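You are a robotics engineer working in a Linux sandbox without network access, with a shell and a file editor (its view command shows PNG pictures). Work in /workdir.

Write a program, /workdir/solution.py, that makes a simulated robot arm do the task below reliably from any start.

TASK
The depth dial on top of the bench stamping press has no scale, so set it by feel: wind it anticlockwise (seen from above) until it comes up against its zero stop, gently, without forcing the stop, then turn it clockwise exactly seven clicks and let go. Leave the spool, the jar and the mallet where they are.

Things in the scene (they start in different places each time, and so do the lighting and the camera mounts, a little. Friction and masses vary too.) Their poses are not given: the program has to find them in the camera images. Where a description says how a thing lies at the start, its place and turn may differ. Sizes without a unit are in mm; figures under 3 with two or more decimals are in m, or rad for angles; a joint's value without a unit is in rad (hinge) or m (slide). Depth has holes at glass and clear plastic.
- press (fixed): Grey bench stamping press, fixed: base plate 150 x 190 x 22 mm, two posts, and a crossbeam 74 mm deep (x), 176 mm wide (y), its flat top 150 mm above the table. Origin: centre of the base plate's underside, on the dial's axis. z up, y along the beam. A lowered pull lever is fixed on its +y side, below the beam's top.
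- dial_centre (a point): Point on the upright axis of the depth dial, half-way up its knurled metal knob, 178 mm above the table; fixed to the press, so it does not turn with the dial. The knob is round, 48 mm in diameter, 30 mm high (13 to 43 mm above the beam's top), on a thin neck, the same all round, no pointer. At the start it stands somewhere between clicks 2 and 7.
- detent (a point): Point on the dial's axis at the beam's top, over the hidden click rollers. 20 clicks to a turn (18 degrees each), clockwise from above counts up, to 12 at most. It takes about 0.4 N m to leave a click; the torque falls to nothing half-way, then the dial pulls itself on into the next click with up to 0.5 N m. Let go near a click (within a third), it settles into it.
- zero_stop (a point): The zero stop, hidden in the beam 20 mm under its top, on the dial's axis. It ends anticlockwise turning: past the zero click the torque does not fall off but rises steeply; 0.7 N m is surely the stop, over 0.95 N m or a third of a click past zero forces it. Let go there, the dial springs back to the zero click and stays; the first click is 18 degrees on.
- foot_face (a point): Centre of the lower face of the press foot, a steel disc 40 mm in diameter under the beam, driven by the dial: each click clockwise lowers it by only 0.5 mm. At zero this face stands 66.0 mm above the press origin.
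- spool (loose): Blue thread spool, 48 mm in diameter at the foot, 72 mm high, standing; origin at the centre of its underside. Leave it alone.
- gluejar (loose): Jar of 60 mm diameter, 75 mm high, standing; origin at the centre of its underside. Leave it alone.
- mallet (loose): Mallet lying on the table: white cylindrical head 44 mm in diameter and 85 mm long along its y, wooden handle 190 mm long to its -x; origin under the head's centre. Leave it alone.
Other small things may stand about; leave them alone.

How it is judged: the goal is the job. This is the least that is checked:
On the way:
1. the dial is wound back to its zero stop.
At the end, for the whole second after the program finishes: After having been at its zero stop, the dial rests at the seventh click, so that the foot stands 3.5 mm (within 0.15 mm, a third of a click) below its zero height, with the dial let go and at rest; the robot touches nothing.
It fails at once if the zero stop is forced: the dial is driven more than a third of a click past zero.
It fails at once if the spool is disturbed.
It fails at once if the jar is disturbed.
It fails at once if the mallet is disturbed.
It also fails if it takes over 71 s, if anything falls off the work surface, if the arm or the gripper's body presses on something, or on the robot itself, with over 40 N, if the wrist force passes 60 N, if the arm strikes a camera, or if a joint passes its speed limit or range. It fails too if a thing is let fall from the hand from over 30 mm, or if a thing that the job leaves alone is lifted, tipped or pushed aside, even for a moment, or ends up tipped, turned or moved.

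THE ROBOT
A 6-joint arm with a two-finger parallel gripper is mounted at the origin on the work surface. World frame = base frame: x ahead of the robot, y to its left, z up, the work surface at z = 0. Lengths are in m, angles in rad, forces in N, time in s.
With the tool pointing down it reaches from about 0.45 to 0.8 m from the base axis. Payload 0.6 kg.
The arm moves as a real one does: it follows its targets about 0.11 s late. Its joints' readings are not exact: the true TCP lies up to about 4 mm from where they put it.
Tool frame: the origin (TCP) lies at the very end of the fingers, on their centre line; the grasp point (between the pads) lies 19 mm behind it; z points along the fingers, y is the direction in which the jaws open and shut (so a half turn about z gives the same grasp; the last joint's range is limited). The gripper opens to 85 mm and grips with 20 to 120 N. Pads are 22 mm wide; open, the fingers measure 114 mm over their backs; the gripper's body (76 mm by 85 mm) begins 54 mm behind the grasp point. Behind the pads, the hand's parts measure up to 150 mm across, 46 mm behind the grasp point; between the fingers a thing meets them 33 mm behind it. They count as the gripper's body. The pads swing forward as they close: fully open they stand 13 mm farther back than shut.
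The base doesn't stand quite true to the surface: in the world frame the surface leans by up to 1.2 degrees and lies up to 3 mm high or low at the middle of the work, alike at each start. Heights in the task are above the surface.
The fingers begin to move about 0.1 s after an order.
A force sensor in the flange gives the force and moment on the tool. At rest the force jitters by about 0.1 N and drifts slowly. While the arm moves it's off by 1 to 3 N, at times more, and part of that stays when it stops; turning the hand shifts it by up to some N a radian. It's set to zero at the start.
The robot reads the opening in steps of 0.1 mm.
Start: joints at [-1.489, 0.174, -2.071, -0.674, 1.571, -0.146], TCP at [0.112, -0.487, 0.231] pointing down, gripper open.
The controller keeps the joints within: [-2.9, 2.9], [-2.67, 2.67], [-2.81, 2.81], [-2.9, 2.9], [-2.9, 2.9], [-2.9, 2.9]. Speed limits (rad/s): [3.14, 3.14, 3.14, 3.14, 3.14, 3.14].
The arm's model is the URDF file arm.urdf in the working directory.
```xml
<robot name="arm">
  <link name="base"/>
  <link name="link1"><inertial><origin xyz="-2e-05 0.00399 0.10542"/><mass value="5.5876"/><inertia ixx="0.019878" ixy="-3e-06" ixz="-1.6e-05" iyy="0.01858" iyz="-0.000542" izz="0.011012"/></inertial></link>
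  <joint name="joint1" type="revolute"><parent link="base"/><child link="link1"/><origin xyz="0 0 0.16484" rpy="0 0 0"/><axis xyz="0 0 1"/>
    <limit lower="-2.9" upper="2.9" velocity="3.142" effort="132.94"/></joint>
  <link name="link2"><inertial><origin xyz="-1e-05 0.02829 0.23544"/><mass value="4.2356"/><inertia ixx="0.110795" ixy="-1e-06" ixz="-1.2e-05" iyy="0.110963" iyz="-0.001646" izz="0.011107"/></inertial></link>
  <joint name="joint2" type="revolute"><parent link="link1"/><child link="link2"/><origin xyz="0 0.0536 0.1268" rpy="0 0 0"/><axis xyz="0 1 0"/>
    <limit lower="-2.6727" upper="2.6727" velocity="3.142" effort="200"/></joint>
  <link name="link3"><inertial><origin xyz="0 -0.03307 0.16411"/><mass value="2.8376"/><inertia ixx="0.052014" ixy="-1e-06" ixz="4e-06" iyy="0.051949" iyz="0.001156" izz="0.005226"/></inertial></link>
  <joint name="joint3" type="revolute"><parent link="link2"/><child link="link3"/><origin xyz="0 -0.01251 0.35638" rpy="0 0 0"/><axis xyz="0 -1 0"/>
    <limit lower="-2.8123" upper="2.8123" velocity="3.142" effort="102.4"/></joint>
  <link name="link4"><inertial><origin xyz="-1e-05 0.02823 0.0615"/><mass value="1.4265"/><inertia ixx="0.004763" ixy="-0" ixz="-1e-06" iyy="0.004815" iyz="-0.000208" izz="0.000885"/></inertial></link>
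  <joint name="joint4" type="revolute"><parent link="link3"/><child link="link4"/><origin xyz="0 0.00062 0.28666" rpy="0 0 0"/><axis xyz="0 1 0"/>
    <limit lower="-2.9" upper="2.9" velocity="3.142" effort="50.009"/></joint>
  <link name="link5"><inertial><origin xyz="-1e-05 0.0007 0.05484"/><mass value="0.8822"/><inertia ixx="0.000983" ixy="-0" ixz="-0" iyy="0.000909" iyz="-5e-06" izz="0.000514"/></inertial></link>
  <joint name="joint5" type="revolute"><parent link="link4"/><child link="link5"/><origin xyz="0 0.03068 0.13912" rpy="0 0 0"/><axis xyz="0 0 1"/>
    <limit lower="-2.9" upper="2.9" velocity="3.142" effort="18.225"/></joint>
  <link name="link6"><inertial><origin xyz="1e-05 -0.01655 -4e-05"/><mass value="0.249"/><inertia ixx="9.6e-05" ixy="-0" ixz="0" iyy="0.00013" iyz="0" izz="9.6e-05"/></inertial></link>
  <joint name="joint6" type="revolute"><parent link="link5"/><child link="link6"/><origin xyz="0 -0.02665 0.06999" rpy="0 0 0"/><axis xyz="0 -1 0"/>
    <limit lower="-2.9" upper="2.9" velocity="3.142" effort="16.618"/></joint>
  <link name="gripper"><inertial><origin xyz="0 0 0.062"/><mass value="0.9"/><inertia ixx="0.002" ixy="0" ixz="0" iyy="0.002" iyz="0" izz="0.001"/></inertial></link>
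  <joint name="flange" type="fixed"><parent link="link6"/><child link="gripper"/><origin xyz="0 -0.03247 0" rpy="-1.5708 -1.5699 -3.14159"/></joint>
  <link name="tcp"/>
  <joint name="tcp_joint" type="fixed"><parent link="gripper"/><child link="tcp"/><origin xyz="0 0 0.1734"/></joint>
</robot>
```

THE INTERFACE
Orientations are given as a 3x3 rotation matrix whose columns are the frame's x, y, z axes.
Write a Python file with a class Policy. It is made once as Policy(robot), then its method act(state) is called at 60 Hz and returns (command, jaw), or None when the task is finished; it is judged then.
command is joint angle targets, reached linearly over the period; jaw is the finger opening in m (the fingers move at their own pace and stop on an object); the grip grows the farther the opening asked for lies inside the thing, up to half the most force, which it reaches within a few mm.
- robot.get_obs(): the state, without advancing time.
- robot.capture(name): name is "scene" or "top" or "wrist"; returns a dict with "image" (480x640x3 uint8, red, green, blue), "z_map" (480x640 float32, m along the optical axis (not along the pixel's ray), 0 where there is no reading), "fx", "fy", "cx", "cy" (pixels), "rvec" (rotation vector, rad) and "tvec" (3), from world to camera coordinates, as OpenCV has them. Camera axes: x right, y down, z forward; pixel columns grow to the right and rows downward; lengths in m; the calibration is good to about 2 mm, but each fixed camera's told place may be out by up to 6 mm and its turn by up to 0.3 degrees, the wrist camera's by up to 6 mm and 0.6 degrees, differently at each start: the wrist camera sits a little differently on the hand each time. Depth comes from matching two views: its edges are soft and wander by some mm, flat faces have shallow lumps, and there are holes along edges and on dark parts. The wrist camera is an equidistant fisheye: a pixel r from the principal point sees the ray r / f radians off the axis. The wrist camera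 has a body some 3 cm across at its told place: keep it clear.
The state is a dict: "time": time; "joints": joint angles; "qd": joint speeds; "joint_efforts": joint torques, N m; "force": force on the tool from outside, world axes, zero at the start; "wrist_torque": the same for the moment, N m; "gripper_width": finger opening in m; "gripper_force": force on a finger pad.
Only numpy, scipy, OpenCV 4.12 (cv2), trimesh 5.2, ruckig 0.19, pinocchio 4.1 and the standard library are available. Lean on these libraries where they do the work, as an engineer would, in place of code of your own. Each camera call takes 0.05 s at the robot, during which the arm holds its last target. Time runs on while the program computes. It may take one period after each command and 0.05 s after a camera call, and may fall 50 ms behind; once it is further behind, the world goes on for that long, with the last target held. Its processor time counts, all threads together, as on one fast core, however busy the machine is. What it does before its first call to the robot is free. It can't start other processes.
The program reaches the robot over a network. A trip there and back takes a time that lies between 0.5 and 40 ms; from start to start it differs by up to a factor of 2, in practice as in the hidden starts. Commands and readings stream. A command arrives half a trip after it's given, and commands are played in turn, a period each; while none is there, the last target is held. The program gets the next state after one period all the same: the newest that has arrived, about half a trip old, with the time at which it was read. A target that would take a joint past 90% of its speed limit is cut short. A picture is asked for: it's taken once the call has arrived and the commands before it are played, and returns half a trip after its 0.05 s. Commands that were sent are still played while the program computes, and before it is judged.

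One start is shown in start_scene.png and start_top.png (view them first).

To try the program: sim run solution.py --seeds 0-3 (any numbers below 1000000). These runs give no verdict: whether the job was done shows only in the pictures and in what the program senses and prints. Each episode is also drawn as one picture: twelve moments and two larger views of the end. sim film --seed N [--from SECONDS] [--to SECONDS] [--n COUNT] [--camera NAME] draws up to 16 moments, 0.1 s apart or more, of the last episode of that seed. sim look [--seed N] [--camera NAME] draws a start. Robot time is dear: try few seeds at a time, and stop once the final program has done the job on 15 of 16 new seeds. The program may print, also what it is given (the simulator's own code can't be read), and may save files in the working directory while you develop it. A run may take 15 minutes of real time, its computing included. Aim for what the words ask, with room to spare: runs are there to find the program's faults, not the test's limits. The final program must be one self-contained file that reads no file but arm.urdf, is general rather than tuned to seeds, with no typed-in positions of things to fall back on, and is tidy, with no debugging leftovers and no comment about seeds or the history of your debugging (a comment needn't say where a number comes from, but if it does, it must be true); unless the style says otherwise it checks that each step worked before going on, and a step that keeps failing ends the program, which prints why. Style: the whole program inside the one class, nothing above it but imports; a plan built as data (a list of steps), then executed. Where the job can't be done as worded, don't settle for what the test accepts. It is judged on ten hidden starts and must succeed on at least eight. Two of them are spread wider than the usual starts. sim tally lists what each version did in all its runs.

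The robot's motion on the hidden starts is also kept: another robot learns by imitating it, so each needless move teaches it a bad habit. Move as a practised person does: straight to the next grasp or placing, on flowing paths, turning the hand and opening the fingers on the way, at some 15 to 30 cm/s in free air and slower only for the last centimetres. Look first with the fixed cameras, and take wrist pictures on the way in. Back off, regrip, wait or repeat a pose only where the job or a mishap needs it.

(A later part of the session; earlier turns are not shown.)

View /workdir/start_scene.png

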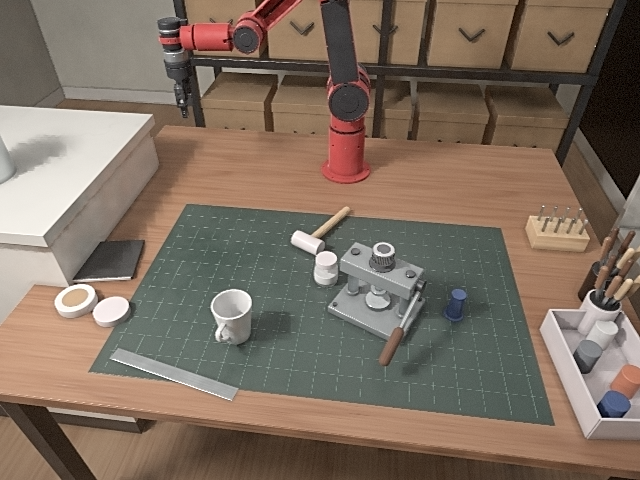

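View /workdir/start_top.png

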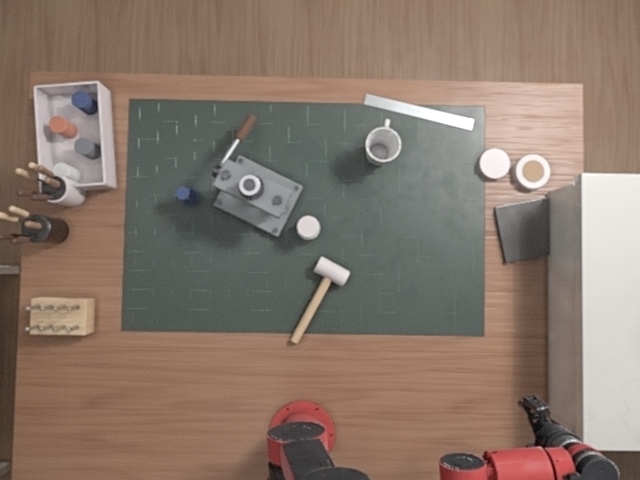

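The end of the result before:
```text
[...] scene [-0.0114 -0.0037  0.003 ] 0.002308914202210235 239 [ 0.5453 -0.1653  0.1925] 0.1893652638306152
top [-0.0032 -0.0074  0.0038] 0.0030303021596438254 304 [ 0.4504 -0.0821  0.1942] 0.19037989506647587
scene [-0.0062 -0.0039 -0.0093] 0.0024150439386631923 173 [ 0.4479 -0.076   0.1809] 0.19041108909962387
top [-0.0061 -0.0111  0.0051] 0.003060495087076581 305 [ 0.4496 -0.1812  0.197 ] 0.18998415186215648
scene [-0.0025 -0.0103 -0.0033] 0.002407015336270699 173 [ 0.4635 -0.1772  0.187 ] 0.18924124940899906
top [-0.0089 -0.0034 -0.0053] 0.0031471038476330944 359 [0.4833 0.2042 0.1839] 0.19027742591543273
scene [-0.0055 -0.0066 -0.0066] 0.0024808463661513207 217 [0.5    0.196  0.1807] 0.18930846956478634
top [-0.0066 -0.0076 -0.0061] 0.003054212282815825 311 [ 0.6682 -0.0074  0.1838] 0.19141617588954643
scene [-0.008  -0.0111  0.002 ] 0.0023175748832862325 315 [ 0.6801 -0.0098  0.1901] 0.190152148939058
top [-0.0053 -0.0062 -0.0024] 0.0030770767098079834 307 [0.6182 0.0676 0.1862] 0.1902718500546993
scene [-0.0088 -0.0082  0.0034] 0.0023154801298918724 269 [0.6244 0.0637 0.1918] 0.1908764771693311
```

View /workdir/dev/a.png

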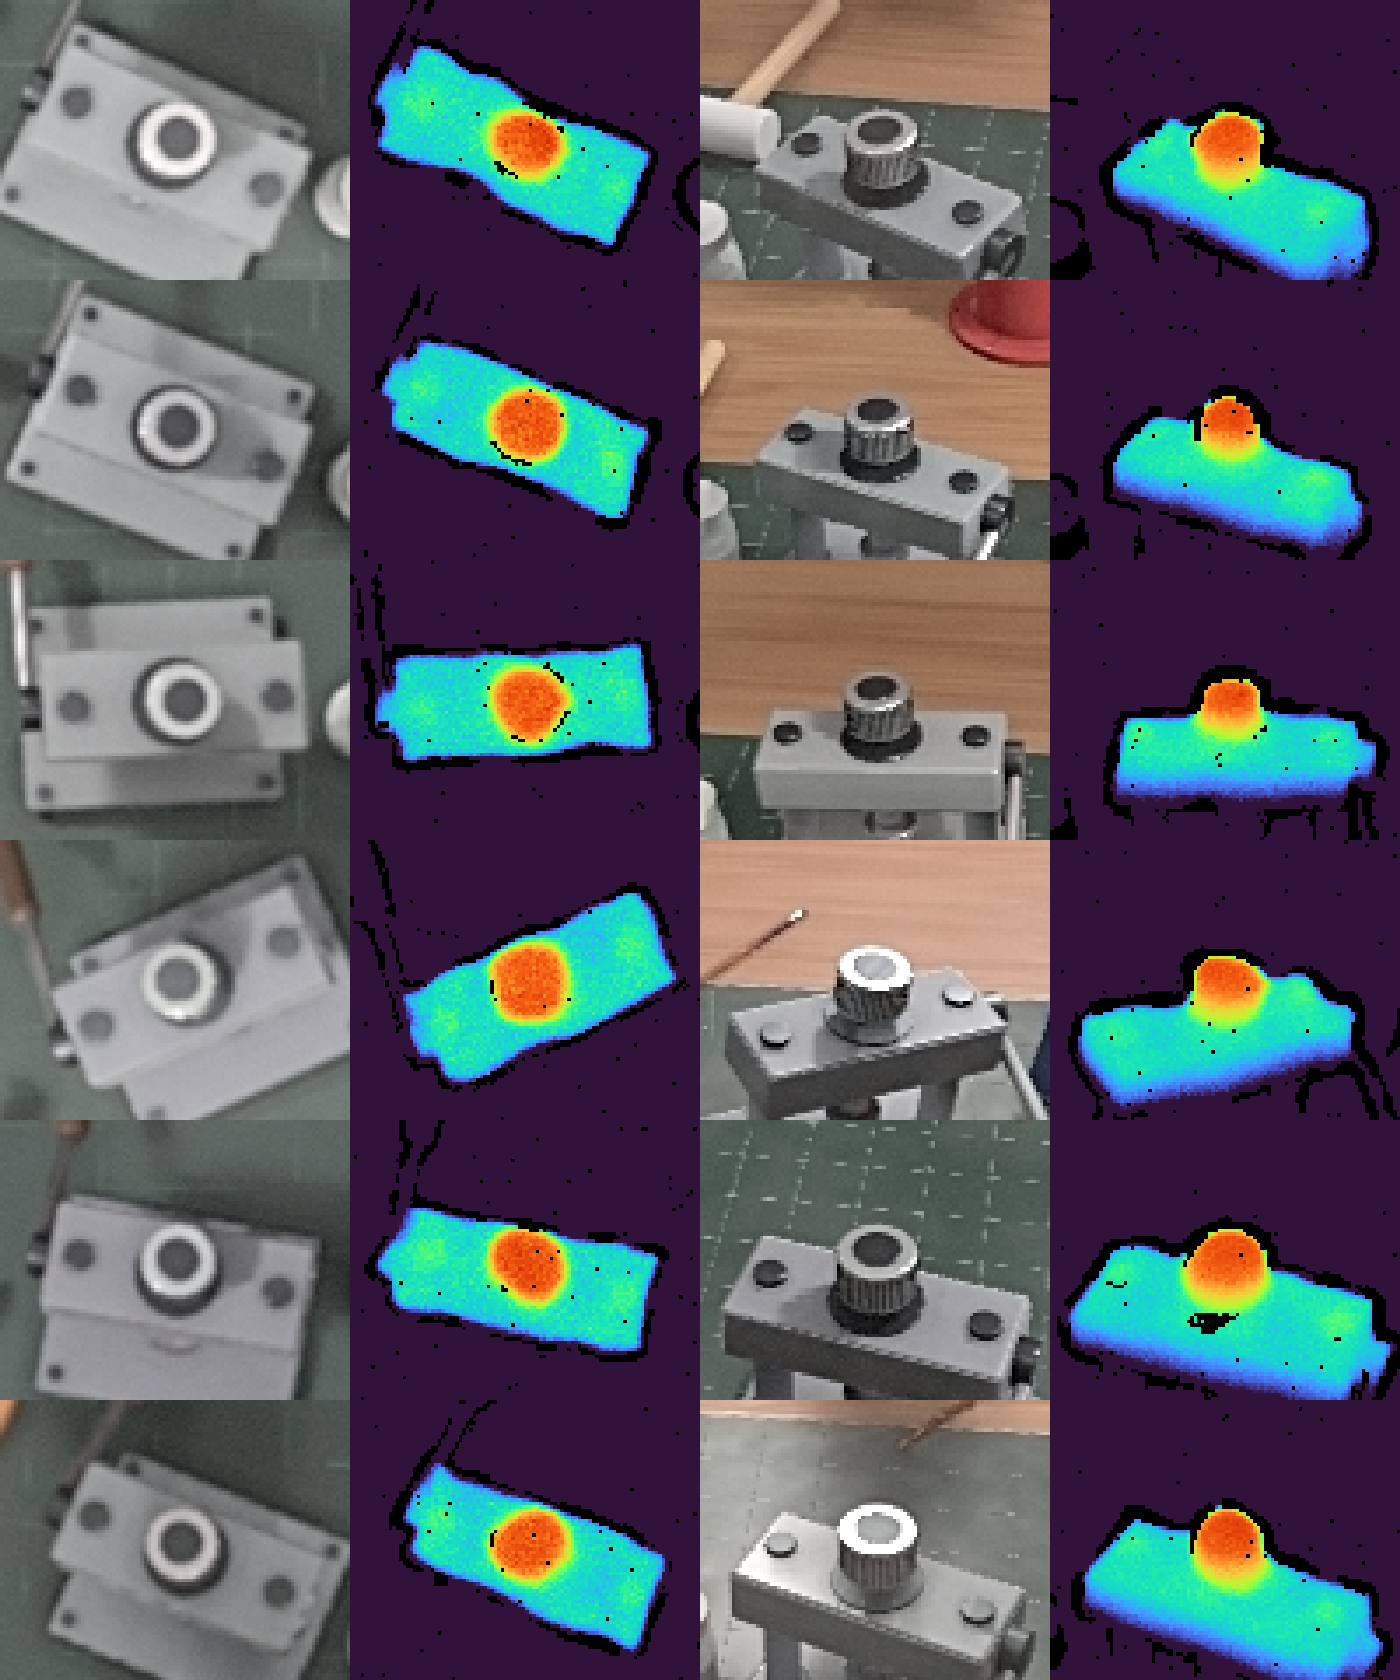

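```bash
cd /workdir; cat > dev/fg.py <<'E'
import pickle,glob,numpy as np,cv2
import pinocchio as pin
import matplotlib
E
python dev/fg.py; cat > dev/fg.py <<'E'
import pickle,glob,numpy as np,cv2
import pinocchio as pin
np.set_printoptions(precision=4,suppress=True)
m=pin.buildModelFromUrdf('arm.urdf');D=m.createData()
def cloud(c):
    v,u=np.mgrid[:480,:640];x=(u-c['cx'])/c['fx'];y=(v-c['cy'])/c['fy'];z=c['z_map']
    r=np.hypot(x,y);k=np.tan(r)/r
    R=cv2.Rodrigues(np.array(c['rvec']))[0]
    return (np.dstack([x*k*z,y*k*z,z])-c['tvec'])@R
rows=[]
for f in sorted(glob.glob('dev/g_*.pkl')):
    d=pickle.load(open(f,'rb'));c=d['wrist']
    pin.framesForwardKinematics(m,D,d['st']['joints']);T=D.oMf[m.getFrameId('tcp')].homogeneous
    P=(cloud(c)-T[:3,3])@T[:3,:3];ok=c['z_map']>0
    im=cv2.applyColorMap(np.uint8(np.clip((P[...,2]+.07)/.08,0,1)*255),cv2.COLORMAP_TURBO);im[~ok]=0
    g=np.uint8(255*(c['image'][...,::-1]/255)**.55)
    pl=np.zeros((420,420,3),'u1');Q=P[ok&(P[...,2]<.01)]
    for a,b in zip(Q[:,1],Q[:,2]): 
        if abs(a)<.07 and b>-.06: pl[int(30-b*3000),int(210+a*3000)]=255
    for a,b in zip(Q[:,1],Q[:,0]): 
        if abs(a)<.07 and abs(b)<.03: pl[int(320-b*3000),int(210+a*3000)]=(0,255,0)
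    pl[30]=pl[320]=pl[:,210]=(0,0,255)
    rows.append(np.hstack([np.vstack([cv2.resize(x[300:405,170:560],None,fx=2,fy=2,interpolation=cv2.INTER_NEAREST) for x in (g,im)]),pl]))
cv2.imwrite('dev/a.png',np.vstack(rows[:4]))
E
python dev/fg.py
```

View /workdir/dev/a.png

```text
Traceback (most recent call last):
  File "/workdir/dev/fg.py", line 3, in <module>
    import matplotlib
ModuleNotFoundError: No module named 'matplotlib'
```

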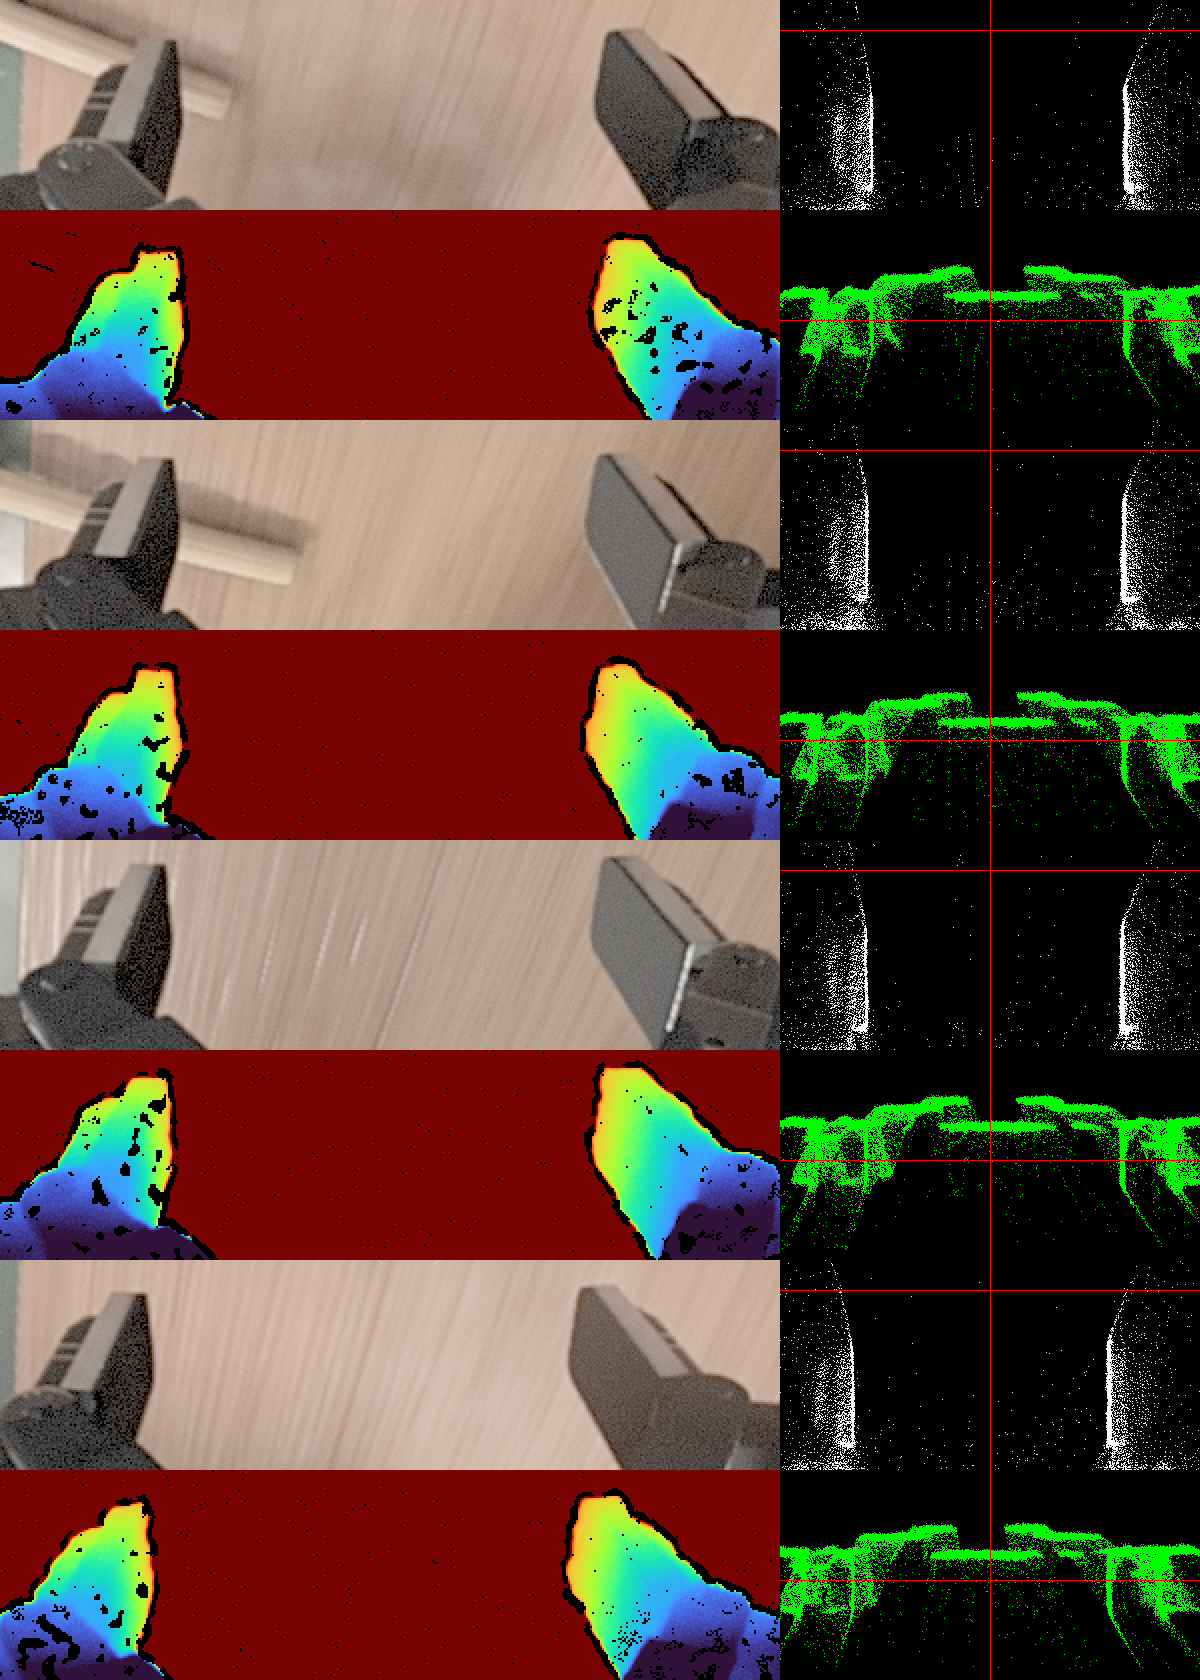

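```bash
cd /workdir; cat > solution.py <<'E'
import cv2
import numpy as np
import pinocchio as pin
from scipy.interpolate import BPoly
from scipy.optimize import least_squares


class Policy:
    DT = 1 / 60
    CLICK = np.radians(18)
    BEAM_TOP, KNOB_TOP, KNOB_RADIUS = 0.150, 0.193, 0.024
    OPEN, CLOSED = 0.085, 0.036
    GRASP_DEPTH = 0.029
    HOVER = 0.035
    GRASP_WRIST = 0.6

    class Failure(Exception):
        pass

    def __init__(self, robot):
        self.robot = robot
        self.model = pin.buildModelFromUrdf("arm.urdf")
        self.data = self.model.createData()
        self.tcp = self.model.getFrameId("tcp")
        self.jaw = self.OPEN
        self.q = None
        self.run = self.execute()

    def act(self, state):
        self.state = state
        if self.q is None:
            self.q = np.array(state["joints"], float)
        return next(self.run, None)

    def execute(self):
        for s in (self.survey, self.reach, self.aim, self.descend, self.grip, self.wind):
            self.step = s.__name__
            yield from s() or ()

    def fk(self, q):
        pin.framesForwardKinematics(self.model, self.data, np.asarray(q, float))
        return self.data.oMf[self.tcp].copy()

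    def ik(self, position, yaw):
        tilt = pin.Quaternion.FromTwoVectors(np.array([0., 0, 1]), self.up).matrix()
        goal = pin.SE3(tilt @ pin.rpy.rpyToMatrix(np.pi, 0, yaw), position)
        q = self.q.copy()
        for _ in range(30):
            error = pin.log6(self.fk(q).actInv(goal)).vector
            if np.linalg.norm(error) < 1e-6:
                return q
            step = np.linalg.solve(pin.computeFrameJacobian(self.model, self.data, q, self.tcp), error)
            q += step * min(1, 0.4 / abs(step).max())
        raise self.Failure("out of reach")

    def command(self, position, yaw):
        self.position, self.yaw = position, yaw
        self.q = self.ik(position, yaw)
        return self.q, self.jaw

    def cloud(self, shot, fisheye=False):
        v, u = np.nonzero(shot["z_map"] > 0)
        ray = np.c_[(u - shot["cx"]) / shot["fx"], (v - shot["cy"]) / shot["fy"], np.ones(len(u))]
        if fisheye:
            r = np.hypot(ray[:, 0], ray[:, 1]) + 1e-9
            ray[:, :2] *= (np.tan(r) / r)[:, None]
        R = cv2.Rodrigues(np.asarray(shot["rvec"], float))[0]
        return (ray * shot["z_map"][v, u, None] - shot["tvec"]) @ R

    def survey(self):
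        ks, ps = [], []
        for n in ("top", "scene"):
            P = self.cloud(self.robot.capture(n))
            P = P[(P[:, 0] > .3) & (P[:, 0] < .9) & (abs(P[:, 1]) < .42)]
            Q = P[abs(P[:, 2]) < .02][::7]
            for i in range(4):
                A = np.c_[Q[:, :2], np.ones(len(Q))]
                k = np.linalg.lstsq(A, Q[:, 2], rcond=None)[0]
                r = Q[:, 2] - A @ k
                Q = Q[abs(r) < 2.5 * r.std()]
            h = P[:, 2] - P[:, :2] @ k[:2] - k[2]
            K = P[(h > .183) & (h < .2)]
            p = np.median(K, 0)
            p[2] = p[:2] @ k[:2] + k[2] + self.KNOB_TOP
            ks.append(k); ps.append(p)
        k = np.mean(ks, 0)
        self.up = np.r_[-k[:2], 1] / np.linalg.norm(np.r_[k[:2], 1])
        self.knob = np.mean(ps, 0)
        print(ps, self.up)

    def reach(self):
        T = self.fk(self.q)
        a, b = T.translation, self.knob + self.HOVER * self.up
        yaw0 = np.arctan2(T.rotation[1, 0], T.rotation[0, 0])
        cyl = lambda p: np.array([np.arctan2(p[1], p[0]), np.hypot(p[0], p[1]), p[2]])
        A, B = cyl(a), cyl(b)
        yaw1 = yaw0 + B[0] - A[0] - (self.GRASP_WRIST - self.q[5])
        A, B = np.r_[A, yaw0], np.r_[B, yaw1]
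        lift = np.array([0, 0, .05, 0])
        path = BPoly(np.array([A, A, A + lift, B + lift, B + .5 * lift, B, B])[:, None], [0, 1])
        n = int(3.5 / self.DT)
        for i in range(1, n + 1):
            th, r, z, yaw = path(i / n)
            yield self.command(np.array([r * np.cos(th), r * np.sin(th), z]), yaw)

    def aim(self):
        shot = self.robot.capture("wrist")
        T = self.fk(self.robot.get_obs()["joints"])
        self.T = T
        W = self.cloud(shot, True)
        P = (W - T.translation) @ T.rotation
        F = P[(P[:, 2] > -.042) & (P[:, 2] < -.026) & (abs(P[:, 0]) < .025) & (abs(P[:, 1]) < .06)]
        ys = [s * np.percentile(s * F[s * F[:, 1] > .025, 1], 10) for s in (1, -1)]
        y0 = np.mean(ys)
        S = F[(abs(F[:, 1] - y0) > .045) & (abs(F[:, 1] - y0) < .048)]
        x0 = np.median(S[:, 0]) - .011
        K = W[(np.linalg.norm((W - self.knob)[:, :2], axis=1) < .045) & (abs(W[:, 2] - self.knob[2]) < .014)]
        top = np.median(K @ self.up)
        K = K[abs(K @ self.up - top) < .003]
        H = cv2.convexHull(K[:, :2].astype(np.float32))
        M = cv2.moments(H)
        c = np.array([M["m10"] / M["m00"], M["m01"] / M["m00"], np.median(K[:, 2])])
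        print("wrist", c, "off", x0, y0, ys, "r", np.sqrt(M["m00"] / np.pi))
        c -= T.rotation @ [x0, y0, 0]
        c[2] = (c[2] + self.knob[2]) / 2
        self.knob = c
        print("knob", c)

    def descend(self):
        a, b = self.position, self.knob - self.GRASP_DEPTH * self.up
        m = self.knob + .02 * self.up
        path = BPoly(np.array([a, a, m, b, b])[:, None], [0, 1])
        for i in range(1, 61):
            yield self.command(path(i / 60), self.yaw)
        for i in range(20):
            yield self.q, self.jaw

    def comply(self):
        f = self.state["force"] - self.f0
        return self.position + f * 0.00012 * self.DT

    def grip(self):
        self.f0, self.m0 = self.state["force"], self.state["wrist_torque"]
        self.jaw = self.CLOSED
        for i in range(90):
            yield self.command(self.comply(), self.yaw)

    def wind(self):
        y0 = self.yaw
        while self.yaw - y0 < 2.6:
            t = -(self.state["wrist_torque"] - self.m0) @ self.up
            if t > .68:
                break
            yield self.command(self.comply(), self.yaw + np.radians(np.interp(t, [.35, .65], [12, 3])) * self.DT)
        self.step = "hold"
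        for i in range(30):
            yield self.command(self.comply(), self.yaw)
        self.step = "back"
        y0 = self.yaw
        while y0 - self.yaw < np.radians(126 + 5):
            yield self.command(self.comply(), self.yaw - np.radians(35) * self.DT)
        for i in range(30):
            yield self.command(self.comply(), self.yaw)
        self.step = "open"
        self.jaw = self.OPEN
        for i in range(60):
            yield self.q, self.jaw
E
cat > dev/tail.py <<'E'


import pickle as _pk, time as _tm
_Base = Policy
class _Rec:
    def __init__(s, r): s.r = r; s.shots = []
    def get_obs(s): return s.r.get_obs()
    def capture(s, n):
        c = s.r.capture(n); s.shots.append((n, c)); return c
class Policy(_Base):
    def __init__(s, robot):
        s._log = []; s._rec = _Rec(robot); super().__init__(s._rec)
    def act(s, st):
        out = super().act(st)
        s._log.append(dict(st, step=getattr(s, 'step', ''), cmd=None if out is None else np.array(out[0]), jaw=s.jaw,
                           yaw=getattr(s, 'yaw', 0), pos=getattr(s, 'position', np.zeros(3)).copy()))
        if out is None:
            n = '/workdir/dev/log_%d.pkl' % (_tm.time_ns() // 1000 % 10**11)
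            _pk.dump(dict(log=s._log, shots=s._rec.shots, up=getattr(s,'up',None), knob=getattr(s,'knob',None)), open(n, 'wb')); print(n)
        return out
E
cat > dev/go.sh <<'E'
cd /workdir; cat solution.py dev/tail.py > dev/logged.py; sim run dev/logged.py --seeds $1
E
sh dev/go.sh 0-1
```

```text
seed 0: ran (22.97 s)
  peaks (forces smoothed over 0.04 s; joint_speed as a share of its limit): {'wrist_N': 12.62, 'joint_speed': 0.21}
  printed:
    [array([ 0.54660848, -0.16405797,  0.19200121]), array([ 0.54816309, -0.16522119,  0.19693474])] [0.00840696 0.00517137 0.99995129]
    wrist [ 0.5396531  -0.16228465  0.19511253] off -0.0028902436105999307 0.002885921724445864 [np.float64(0.04492570033834714), np.float64(-0.03915385688945541)] r 0.023049285408515925
    knob [ 0.54360534 -0.16331472  0.19477607]
    /workdir/dev/log_24812052838.pkl
seed 1: ran (18.42 s)
  peaks (forces smoothed over 0.04 s; joint_speed as a share of its limit): {'wrist_N': 10.83, 'joint_speed': 0.33}
  printed:
    [array([0.48292656, 0.20506153, 0.18823953]), array([0.4991216 , 0.19712279, 0.18560682])] [0.00702686 0.00454226 0.99996499]
    wrist [0.48758197 0.20381805 0.19049901] off -0.002749333963406443 -0.0029812273640415776 [np.float64(0.0392686509525086), np.float64(-0.04523110568059176)] r 0.023275368995538892
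    knob [0.48910795 0.20006067 0.1887143 ]
    /workdir/dev/log_24805535730.pkl
seed 0 drawn, picture: /workdir/pics/film_8_0.png
seed 1 drawn, picture: /workdir/pics/film_8_1.png
2 run
```

```bash
cd /workdir; cat > dev/plot.py <<'E'
import pickle,sys,numpy as np,cv2,pinocchio as pin
m=pin.buildModelFromUrdf('arm.urdf');D=m.createData()
def fk(q):
    pin.framesForwardKinematics(m,D,np.array(q));return D.oMf[m.getFrameId('tcp')].homogeneous.copy()
COL=[(0,0,220),(0,150,0),(220,0,0),(0,0,0),(200,0,200),(0,160,200)]
def panel(x,ys,title,W=1500,H=230,marks=()):
    im=np.full((H,W,3),255,'u1');ys=np.array(ys);lo,hi=np.nanmin(ys),np.nanmax(ys)+1e-9
    X=lambda v:(50+(v-x.min())/np.ptp(x)*(W-60));Y=lambda v:(H-15-(v-lo)/(hi-lo)*(H-30))
    def ticks(a,b,n):
        s=10**np.floor(np.log10((b-a)/n));s*=min(k for k in(1,2,5,10) if k*s>=(b-a)/n);return np.arange(np.ceil(a/s)*s,b,s)
    for v in ticks(lo,hi,10): cv2.line(im,(50,int(Y(v))),(W,int(Y(v))),(220,)*3);cv2.putText(im,'%.3g'%round(v,6),(0,int(Y(v))+4),0,.4,(0,0,0))
    for v in ticks(x.min(),x.max(),30): cv2.line(im,(int(X(v)),0),(int(X(v)),H),(220,)*3);cv2.putText(im,'%.3g'%v,(int(X(v)),H-2),0,.4,(0,0,0))
    for v in marks: cv2.line(im,(int(X(v)),0),(int(X(v)),H),(255,150,0))
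    for y,c in zip(ys,COL): cv2.polylines(im,[np.int32(np.c_[X(x),Y(y)])],False,c,1,cv2.LINE_AA)
    cv2.putText(im,title,(60,12),0,.5,(0,0,0));return im
def load(f):
    d=pickle.load(open(f,'rb'));L=d['log'][:-1];g={k:np.array([l[k] for l in L]) for k in L[0]}
    g['T']=np.array([fk(q) for q in g['joints']]);g['ang']=np.degrees(np.unwrap(np.arctan2(g['T'][:,1,0],g['T'][:,0,0])));return d,g
if __name__=='__main__':
  out=[]
  for f in sys.argv[1:]:
    d,g=load(f);t=g['time'];mk=t[1:][g['step'][1:]!=g['step'][:-1]]
    i=np.argmax(g['jaw']<.045);M=g['wrist_torque']@d['up']
    out+=[panel(t,g['force'].T,'force',marks=mk,H=170),panel(t,[M],'Mz',marks=mk,H=170),
      panel(g['ang'][i:]-g['ang'][i],[M[i:]-M[i]],'Mz vs angle',H=300),
      panel(t[i:],np.vstack([(g['pos'][i:]-g['pos'][i]).T*1e3,np.clip(g['gripper_width'][i:]*1e3-48,-3,3),g['gripper_force'][i:]/20]),'pos, width-48, grip/20',H=170)]
    if len(sys.argv)<4: out.append(panel(t[1:],[np.linalg.norm(np.diff(g['T'][:,:3,3],axis=0),axis=1)/np.maximum(np.diff(t),1/60),np.diff(t)],'speed, dt',H=150,marks=mk))
  cv2.imwrite('dev/a.png',np.vstack(out))
E
python dev/plot.py dev/log_*.pkl
```

View /workdir/dev/a.png

View /workdir/pics/film_8_0.png

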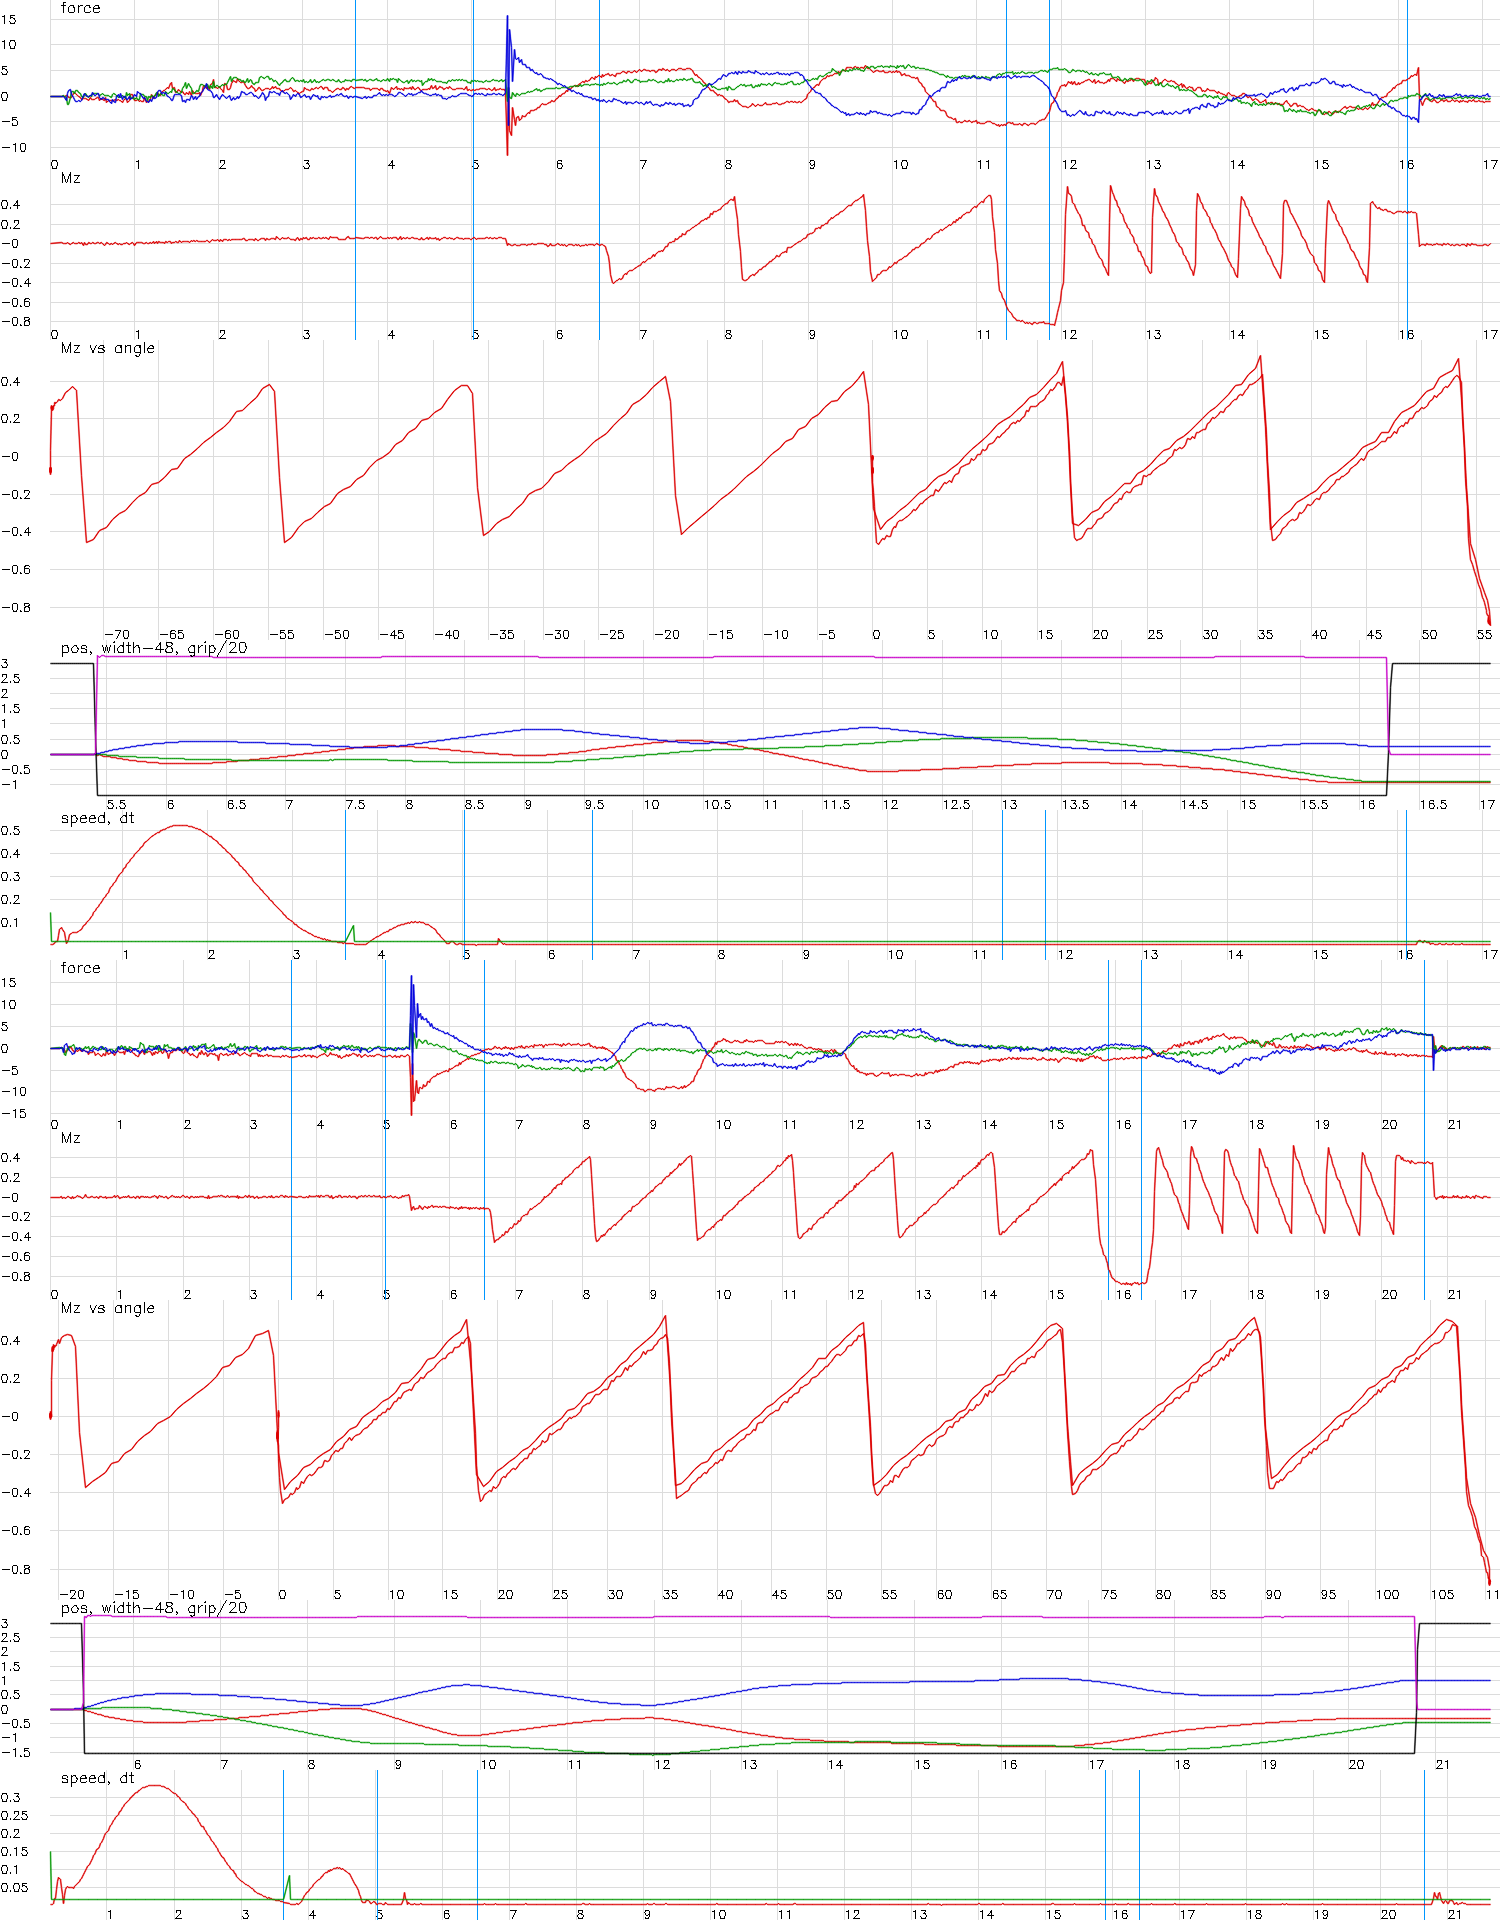

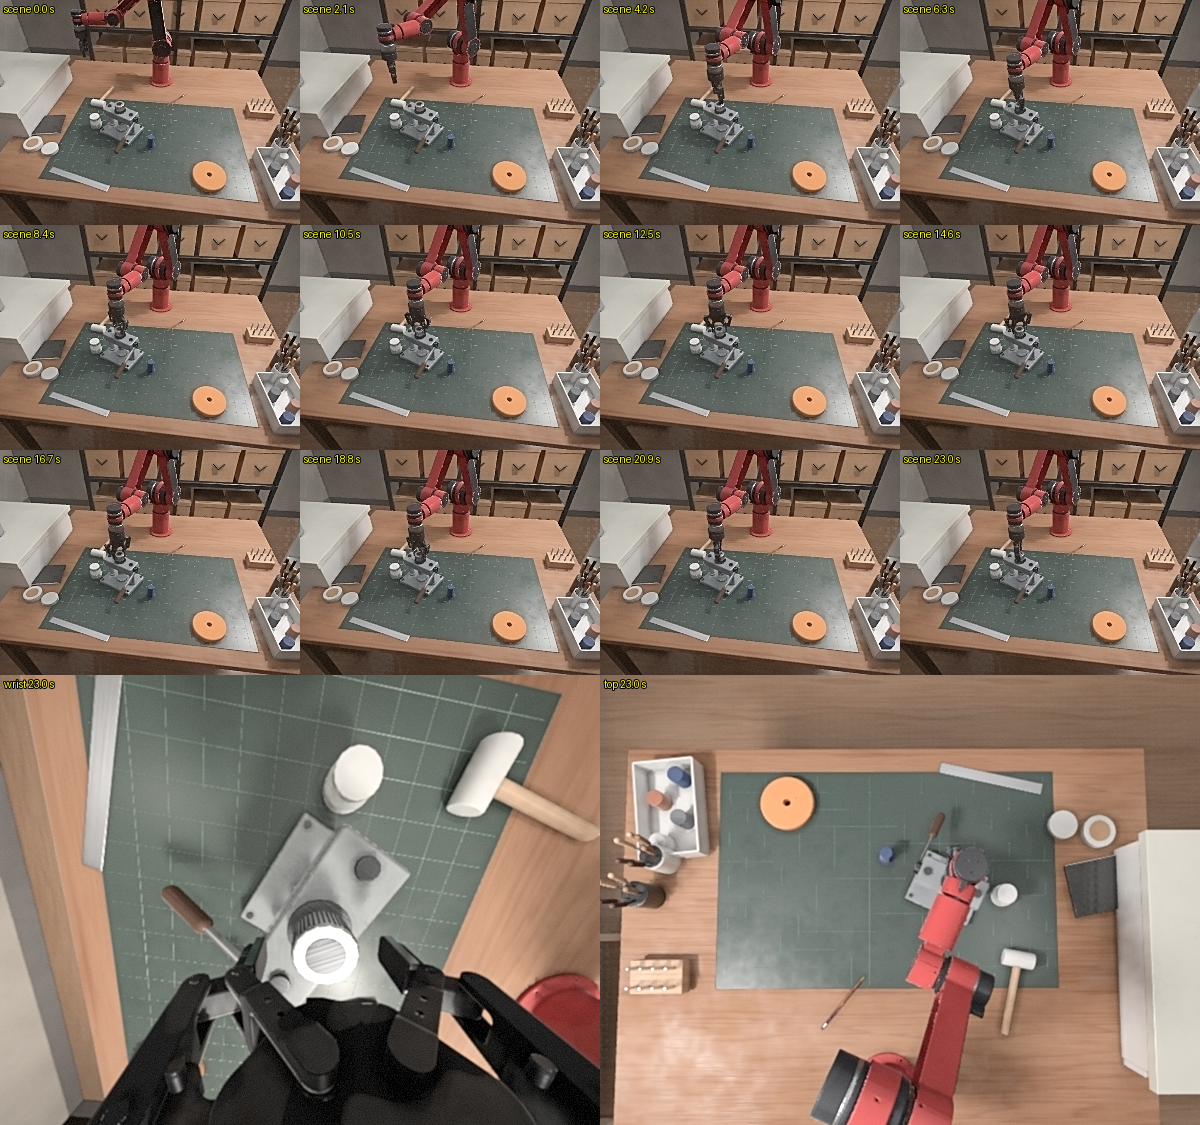

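```bash
cd /workdir; cat > dev/an.py <<'E'
import sys,glob;sys.path.insert(0,'dev');sys.path.insert(0,'.')
from plot import *
np.set_printoptions(precision=4,suppress=True,linewidth=150)
for f in sorted(glob.glob('dev/log_*.pkl')):
    d,g=load(f);i=np.argmax(g['jaw']<.045)
    for j in (0,5,10,15,20,i-1,i+80,len(g['time'])-1): print(j,g['joints'][j]-g['cmd'][j],(g['T'][j,:3,3]-g['pos'][j])*1e3,g['ang'][j]-np.degrees(g['yaw'][j]))
    k=np.argmax(g['step']=='hold');M=g['wrist_torque']@d['up'];M-=M[i-10:i].mean()
    print(np.c_[np.degrees(g['yaw']-g['yaw'][i]),g['ang']-g['ang'][i],M][k-16:k+20:2])
from solution import Policy
p=Policy(None)
for f in sorted(glob.glob('dev/g_*.pkl')):
    d=pickle.load(open(f,'rb'));T=p.fk(d['st']['joints']);P=(p.cloud(d['wrist'],True)-T.translation)@T.rotation
    F = P[(P[:, 2] > -.042) & (P[:, 2] < -.026) & (abs(P[:, 0]) < .025) & (abs(P[:, 1]) < .06)]
    ys = [s * np.percentile(s * F[s * F[:, 1] > .025, 1], 10) for s in (1, -1)];y0=np.mean(ys)
    print(np.array([y0,ys[0]-ys[1]])*1e3,[ (len(S),np.percentile(S[:,0],[10,50,90])*1e3-11) for s in (1,-1) for S in [F[(s*(F[:, 1] - y0) > .045) & (s*(F[:, 1] - y0) < .048)]]])
E
python dev/an.py
```

```text
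0 [-0.0035  0.0022  0.02    0.0362  0.0074 -0.0035] [-0.0018 -0.0003 -0.0168] -0.00012060441061123583
5 [-0.0042  0.0032  0.0164  0.0285  0.0065 -0.0036] [-0.5418 -0.3264 -0.4461] -0.032143292491284114
10 [-0.0051  0.0034 -0.0046  0.0042  0.0021 -0.0028] [-2.2464  2.568  -4.494 ] -0.1307623583366535
15 [-0.0116  0.0051 -0.0107 -0.0048  0.0004 -0.005 ] [-5.8024  2.3407 -6.1149] -0.37816463356948304
20 [-0.0207  0.0055 -0.0114 -0.0127  0.0002 -0.0088] [-10.0866  -0.3829  -4.931 ] -0.682227528549376
289 [ 0.0002  0.0002  0.0004 -0.0001  0.      0.0001] [0.1381 0.158  0.095 ] 0.005216435640686967
370 [-0.0003  0.0004  0.0004 -0.0005 -0.0003  0.0001] [ 0.3041 -0.1773  0.0114] -0.02467798755493078
1014 [ 0.     -0.0007 -0.0006 -0.0002  0.0017  0.0015] [-0.2116  0.3616  0.1843] -0.08732106259539307
[[54.109  52.569   0.3998]
 [54.509  52.9761  0.4315]
 [54.909  53.3874  0.4405]
 [55.309  53.7332  0.2251]
 [55.709  54.0098 -0.1029]
 [56.0669 54.2933 -0.4211]
 [56.2587 54.6324 -0.5582]
 [56.3845 55.0062 -0.6278]
 [56.4345 55.3445 -0.6936]
 [56.4345 55.6062 -0.7448]
 [56.4345 55.8088 -0.7819]
 [56.4345 55.9344 -0.8151]
 [56.4345 56.0113 -0.8321]
 [56.4345 56.0553 -0.8486]
 [56.4345 56.0802 -0.8483]
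 [56.4345 56.094  -0.8572]
 [56.4345 56.0995 -0.8556]
 [56.4345 56.1031 -0.8704]]
0 [-0.0042  0.0021  0.0204  0.0371  0.0088 -0.0041] [-0.0011 -0.0001 -0.0168] -3.729522136097785e-05
5 [-0.0045  0.0031  0.0167  0.0292  0.0076 -0.0041] [-0.4322 -0.287  -0.4597] -0.022068220943850747
10 [-0.0035  0.0032 -0.0049  0.0043  0.0024 -0.003 ] [-1.4253  2.876  -4.5323] -0.030957699019253937
15 [-0.0073  0.0046 -0.0116 -0.0051  0.0005 -0.0051] [-3.7664  3.1134 -6.1683] -0.12699295371621133
20 [-0.0128  0.0044 -0.0131 -0.0133  0.0003 -0.0089] [-6.3434  1.0981 -5.0329] -0.22444818030432145
289 [ 0.0001  0.0002  0.0003 -0.0001 -0.      0.0001] [0.1532 0.0136 0.0605] 0.003600953247186567
370 [-0.0006  0.0005  0.0003 -0.0006 -0.0007  0.0002] [ 0.017  -0.5783 -0.0524] -0.04563018492750359
1286 [-0.      0.      0.0004  0.0002 -0.0001  0.0019] [ 0.1056 -0.0854  0.1125] -0.10837660853847808
[[108.414  107.0272   0.4717]
 [108.814  107.4281   0.4684]
 [109.214  107.747    0.1722]
 [109.614  108.0304  -0.1302]
 [109.9932 108.3299  -0.4023]
 [110.2629 108.6841  -0.5032]
 [110.4621 109.0656  -0.5879]
 [110.5937 109.4124  -0.6515]
 [110.6437 109.7124  -0.7376]
 [110.6437 109.964   -0.7788]
 [110.6437 110.1511  -0.8286]
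 [110.6437 110.2733  -0.8591]
 [110.6437 110.3462  -0.8555]
 [110.6437 110.3903  -0.8647]
 [110.6437 110.4117  -0.8845]
 [110.6437 110.4251  -0.8798]
 [110.6437 110.4371  -0.8698]
 [110.6437 110.4418  -0.8756]]
[ 2.7829 84.2513] [(146, array([-3.3625, -2.4918, -1.9628])), (186, array([-3.686 , -3.2367, -2.8333]))]
[ 1.5826 85.002 ] [(178, array([-27.8847,  -5.0447,  -4.3825])), (201, array([-5.3669, -4.9065, -4.4524]))]
[ 1.2223 84.8896] [(176, array([-23.2808,   0.2396,   0.6689])), (192, array([-0.2207,  0.2354,  0.6034]))]
[-3.0801 84.8483] [(168, array([-3.1058, -2.546 , -2.1252])), (182, array([-3.4646, -3.0538, -2.4262]))]
[ 2.541  85.1198] [(162, array([2.8743, 3.4481, 3.7878])), (197, array([3.1282, 3.5279, 3.9494]))]
[ 0.9227 84.7099] [(173, array([0.7496, 1.2954, 1.7714])), (183, array([0.1005, 0.7099, 1.1262]))]
```

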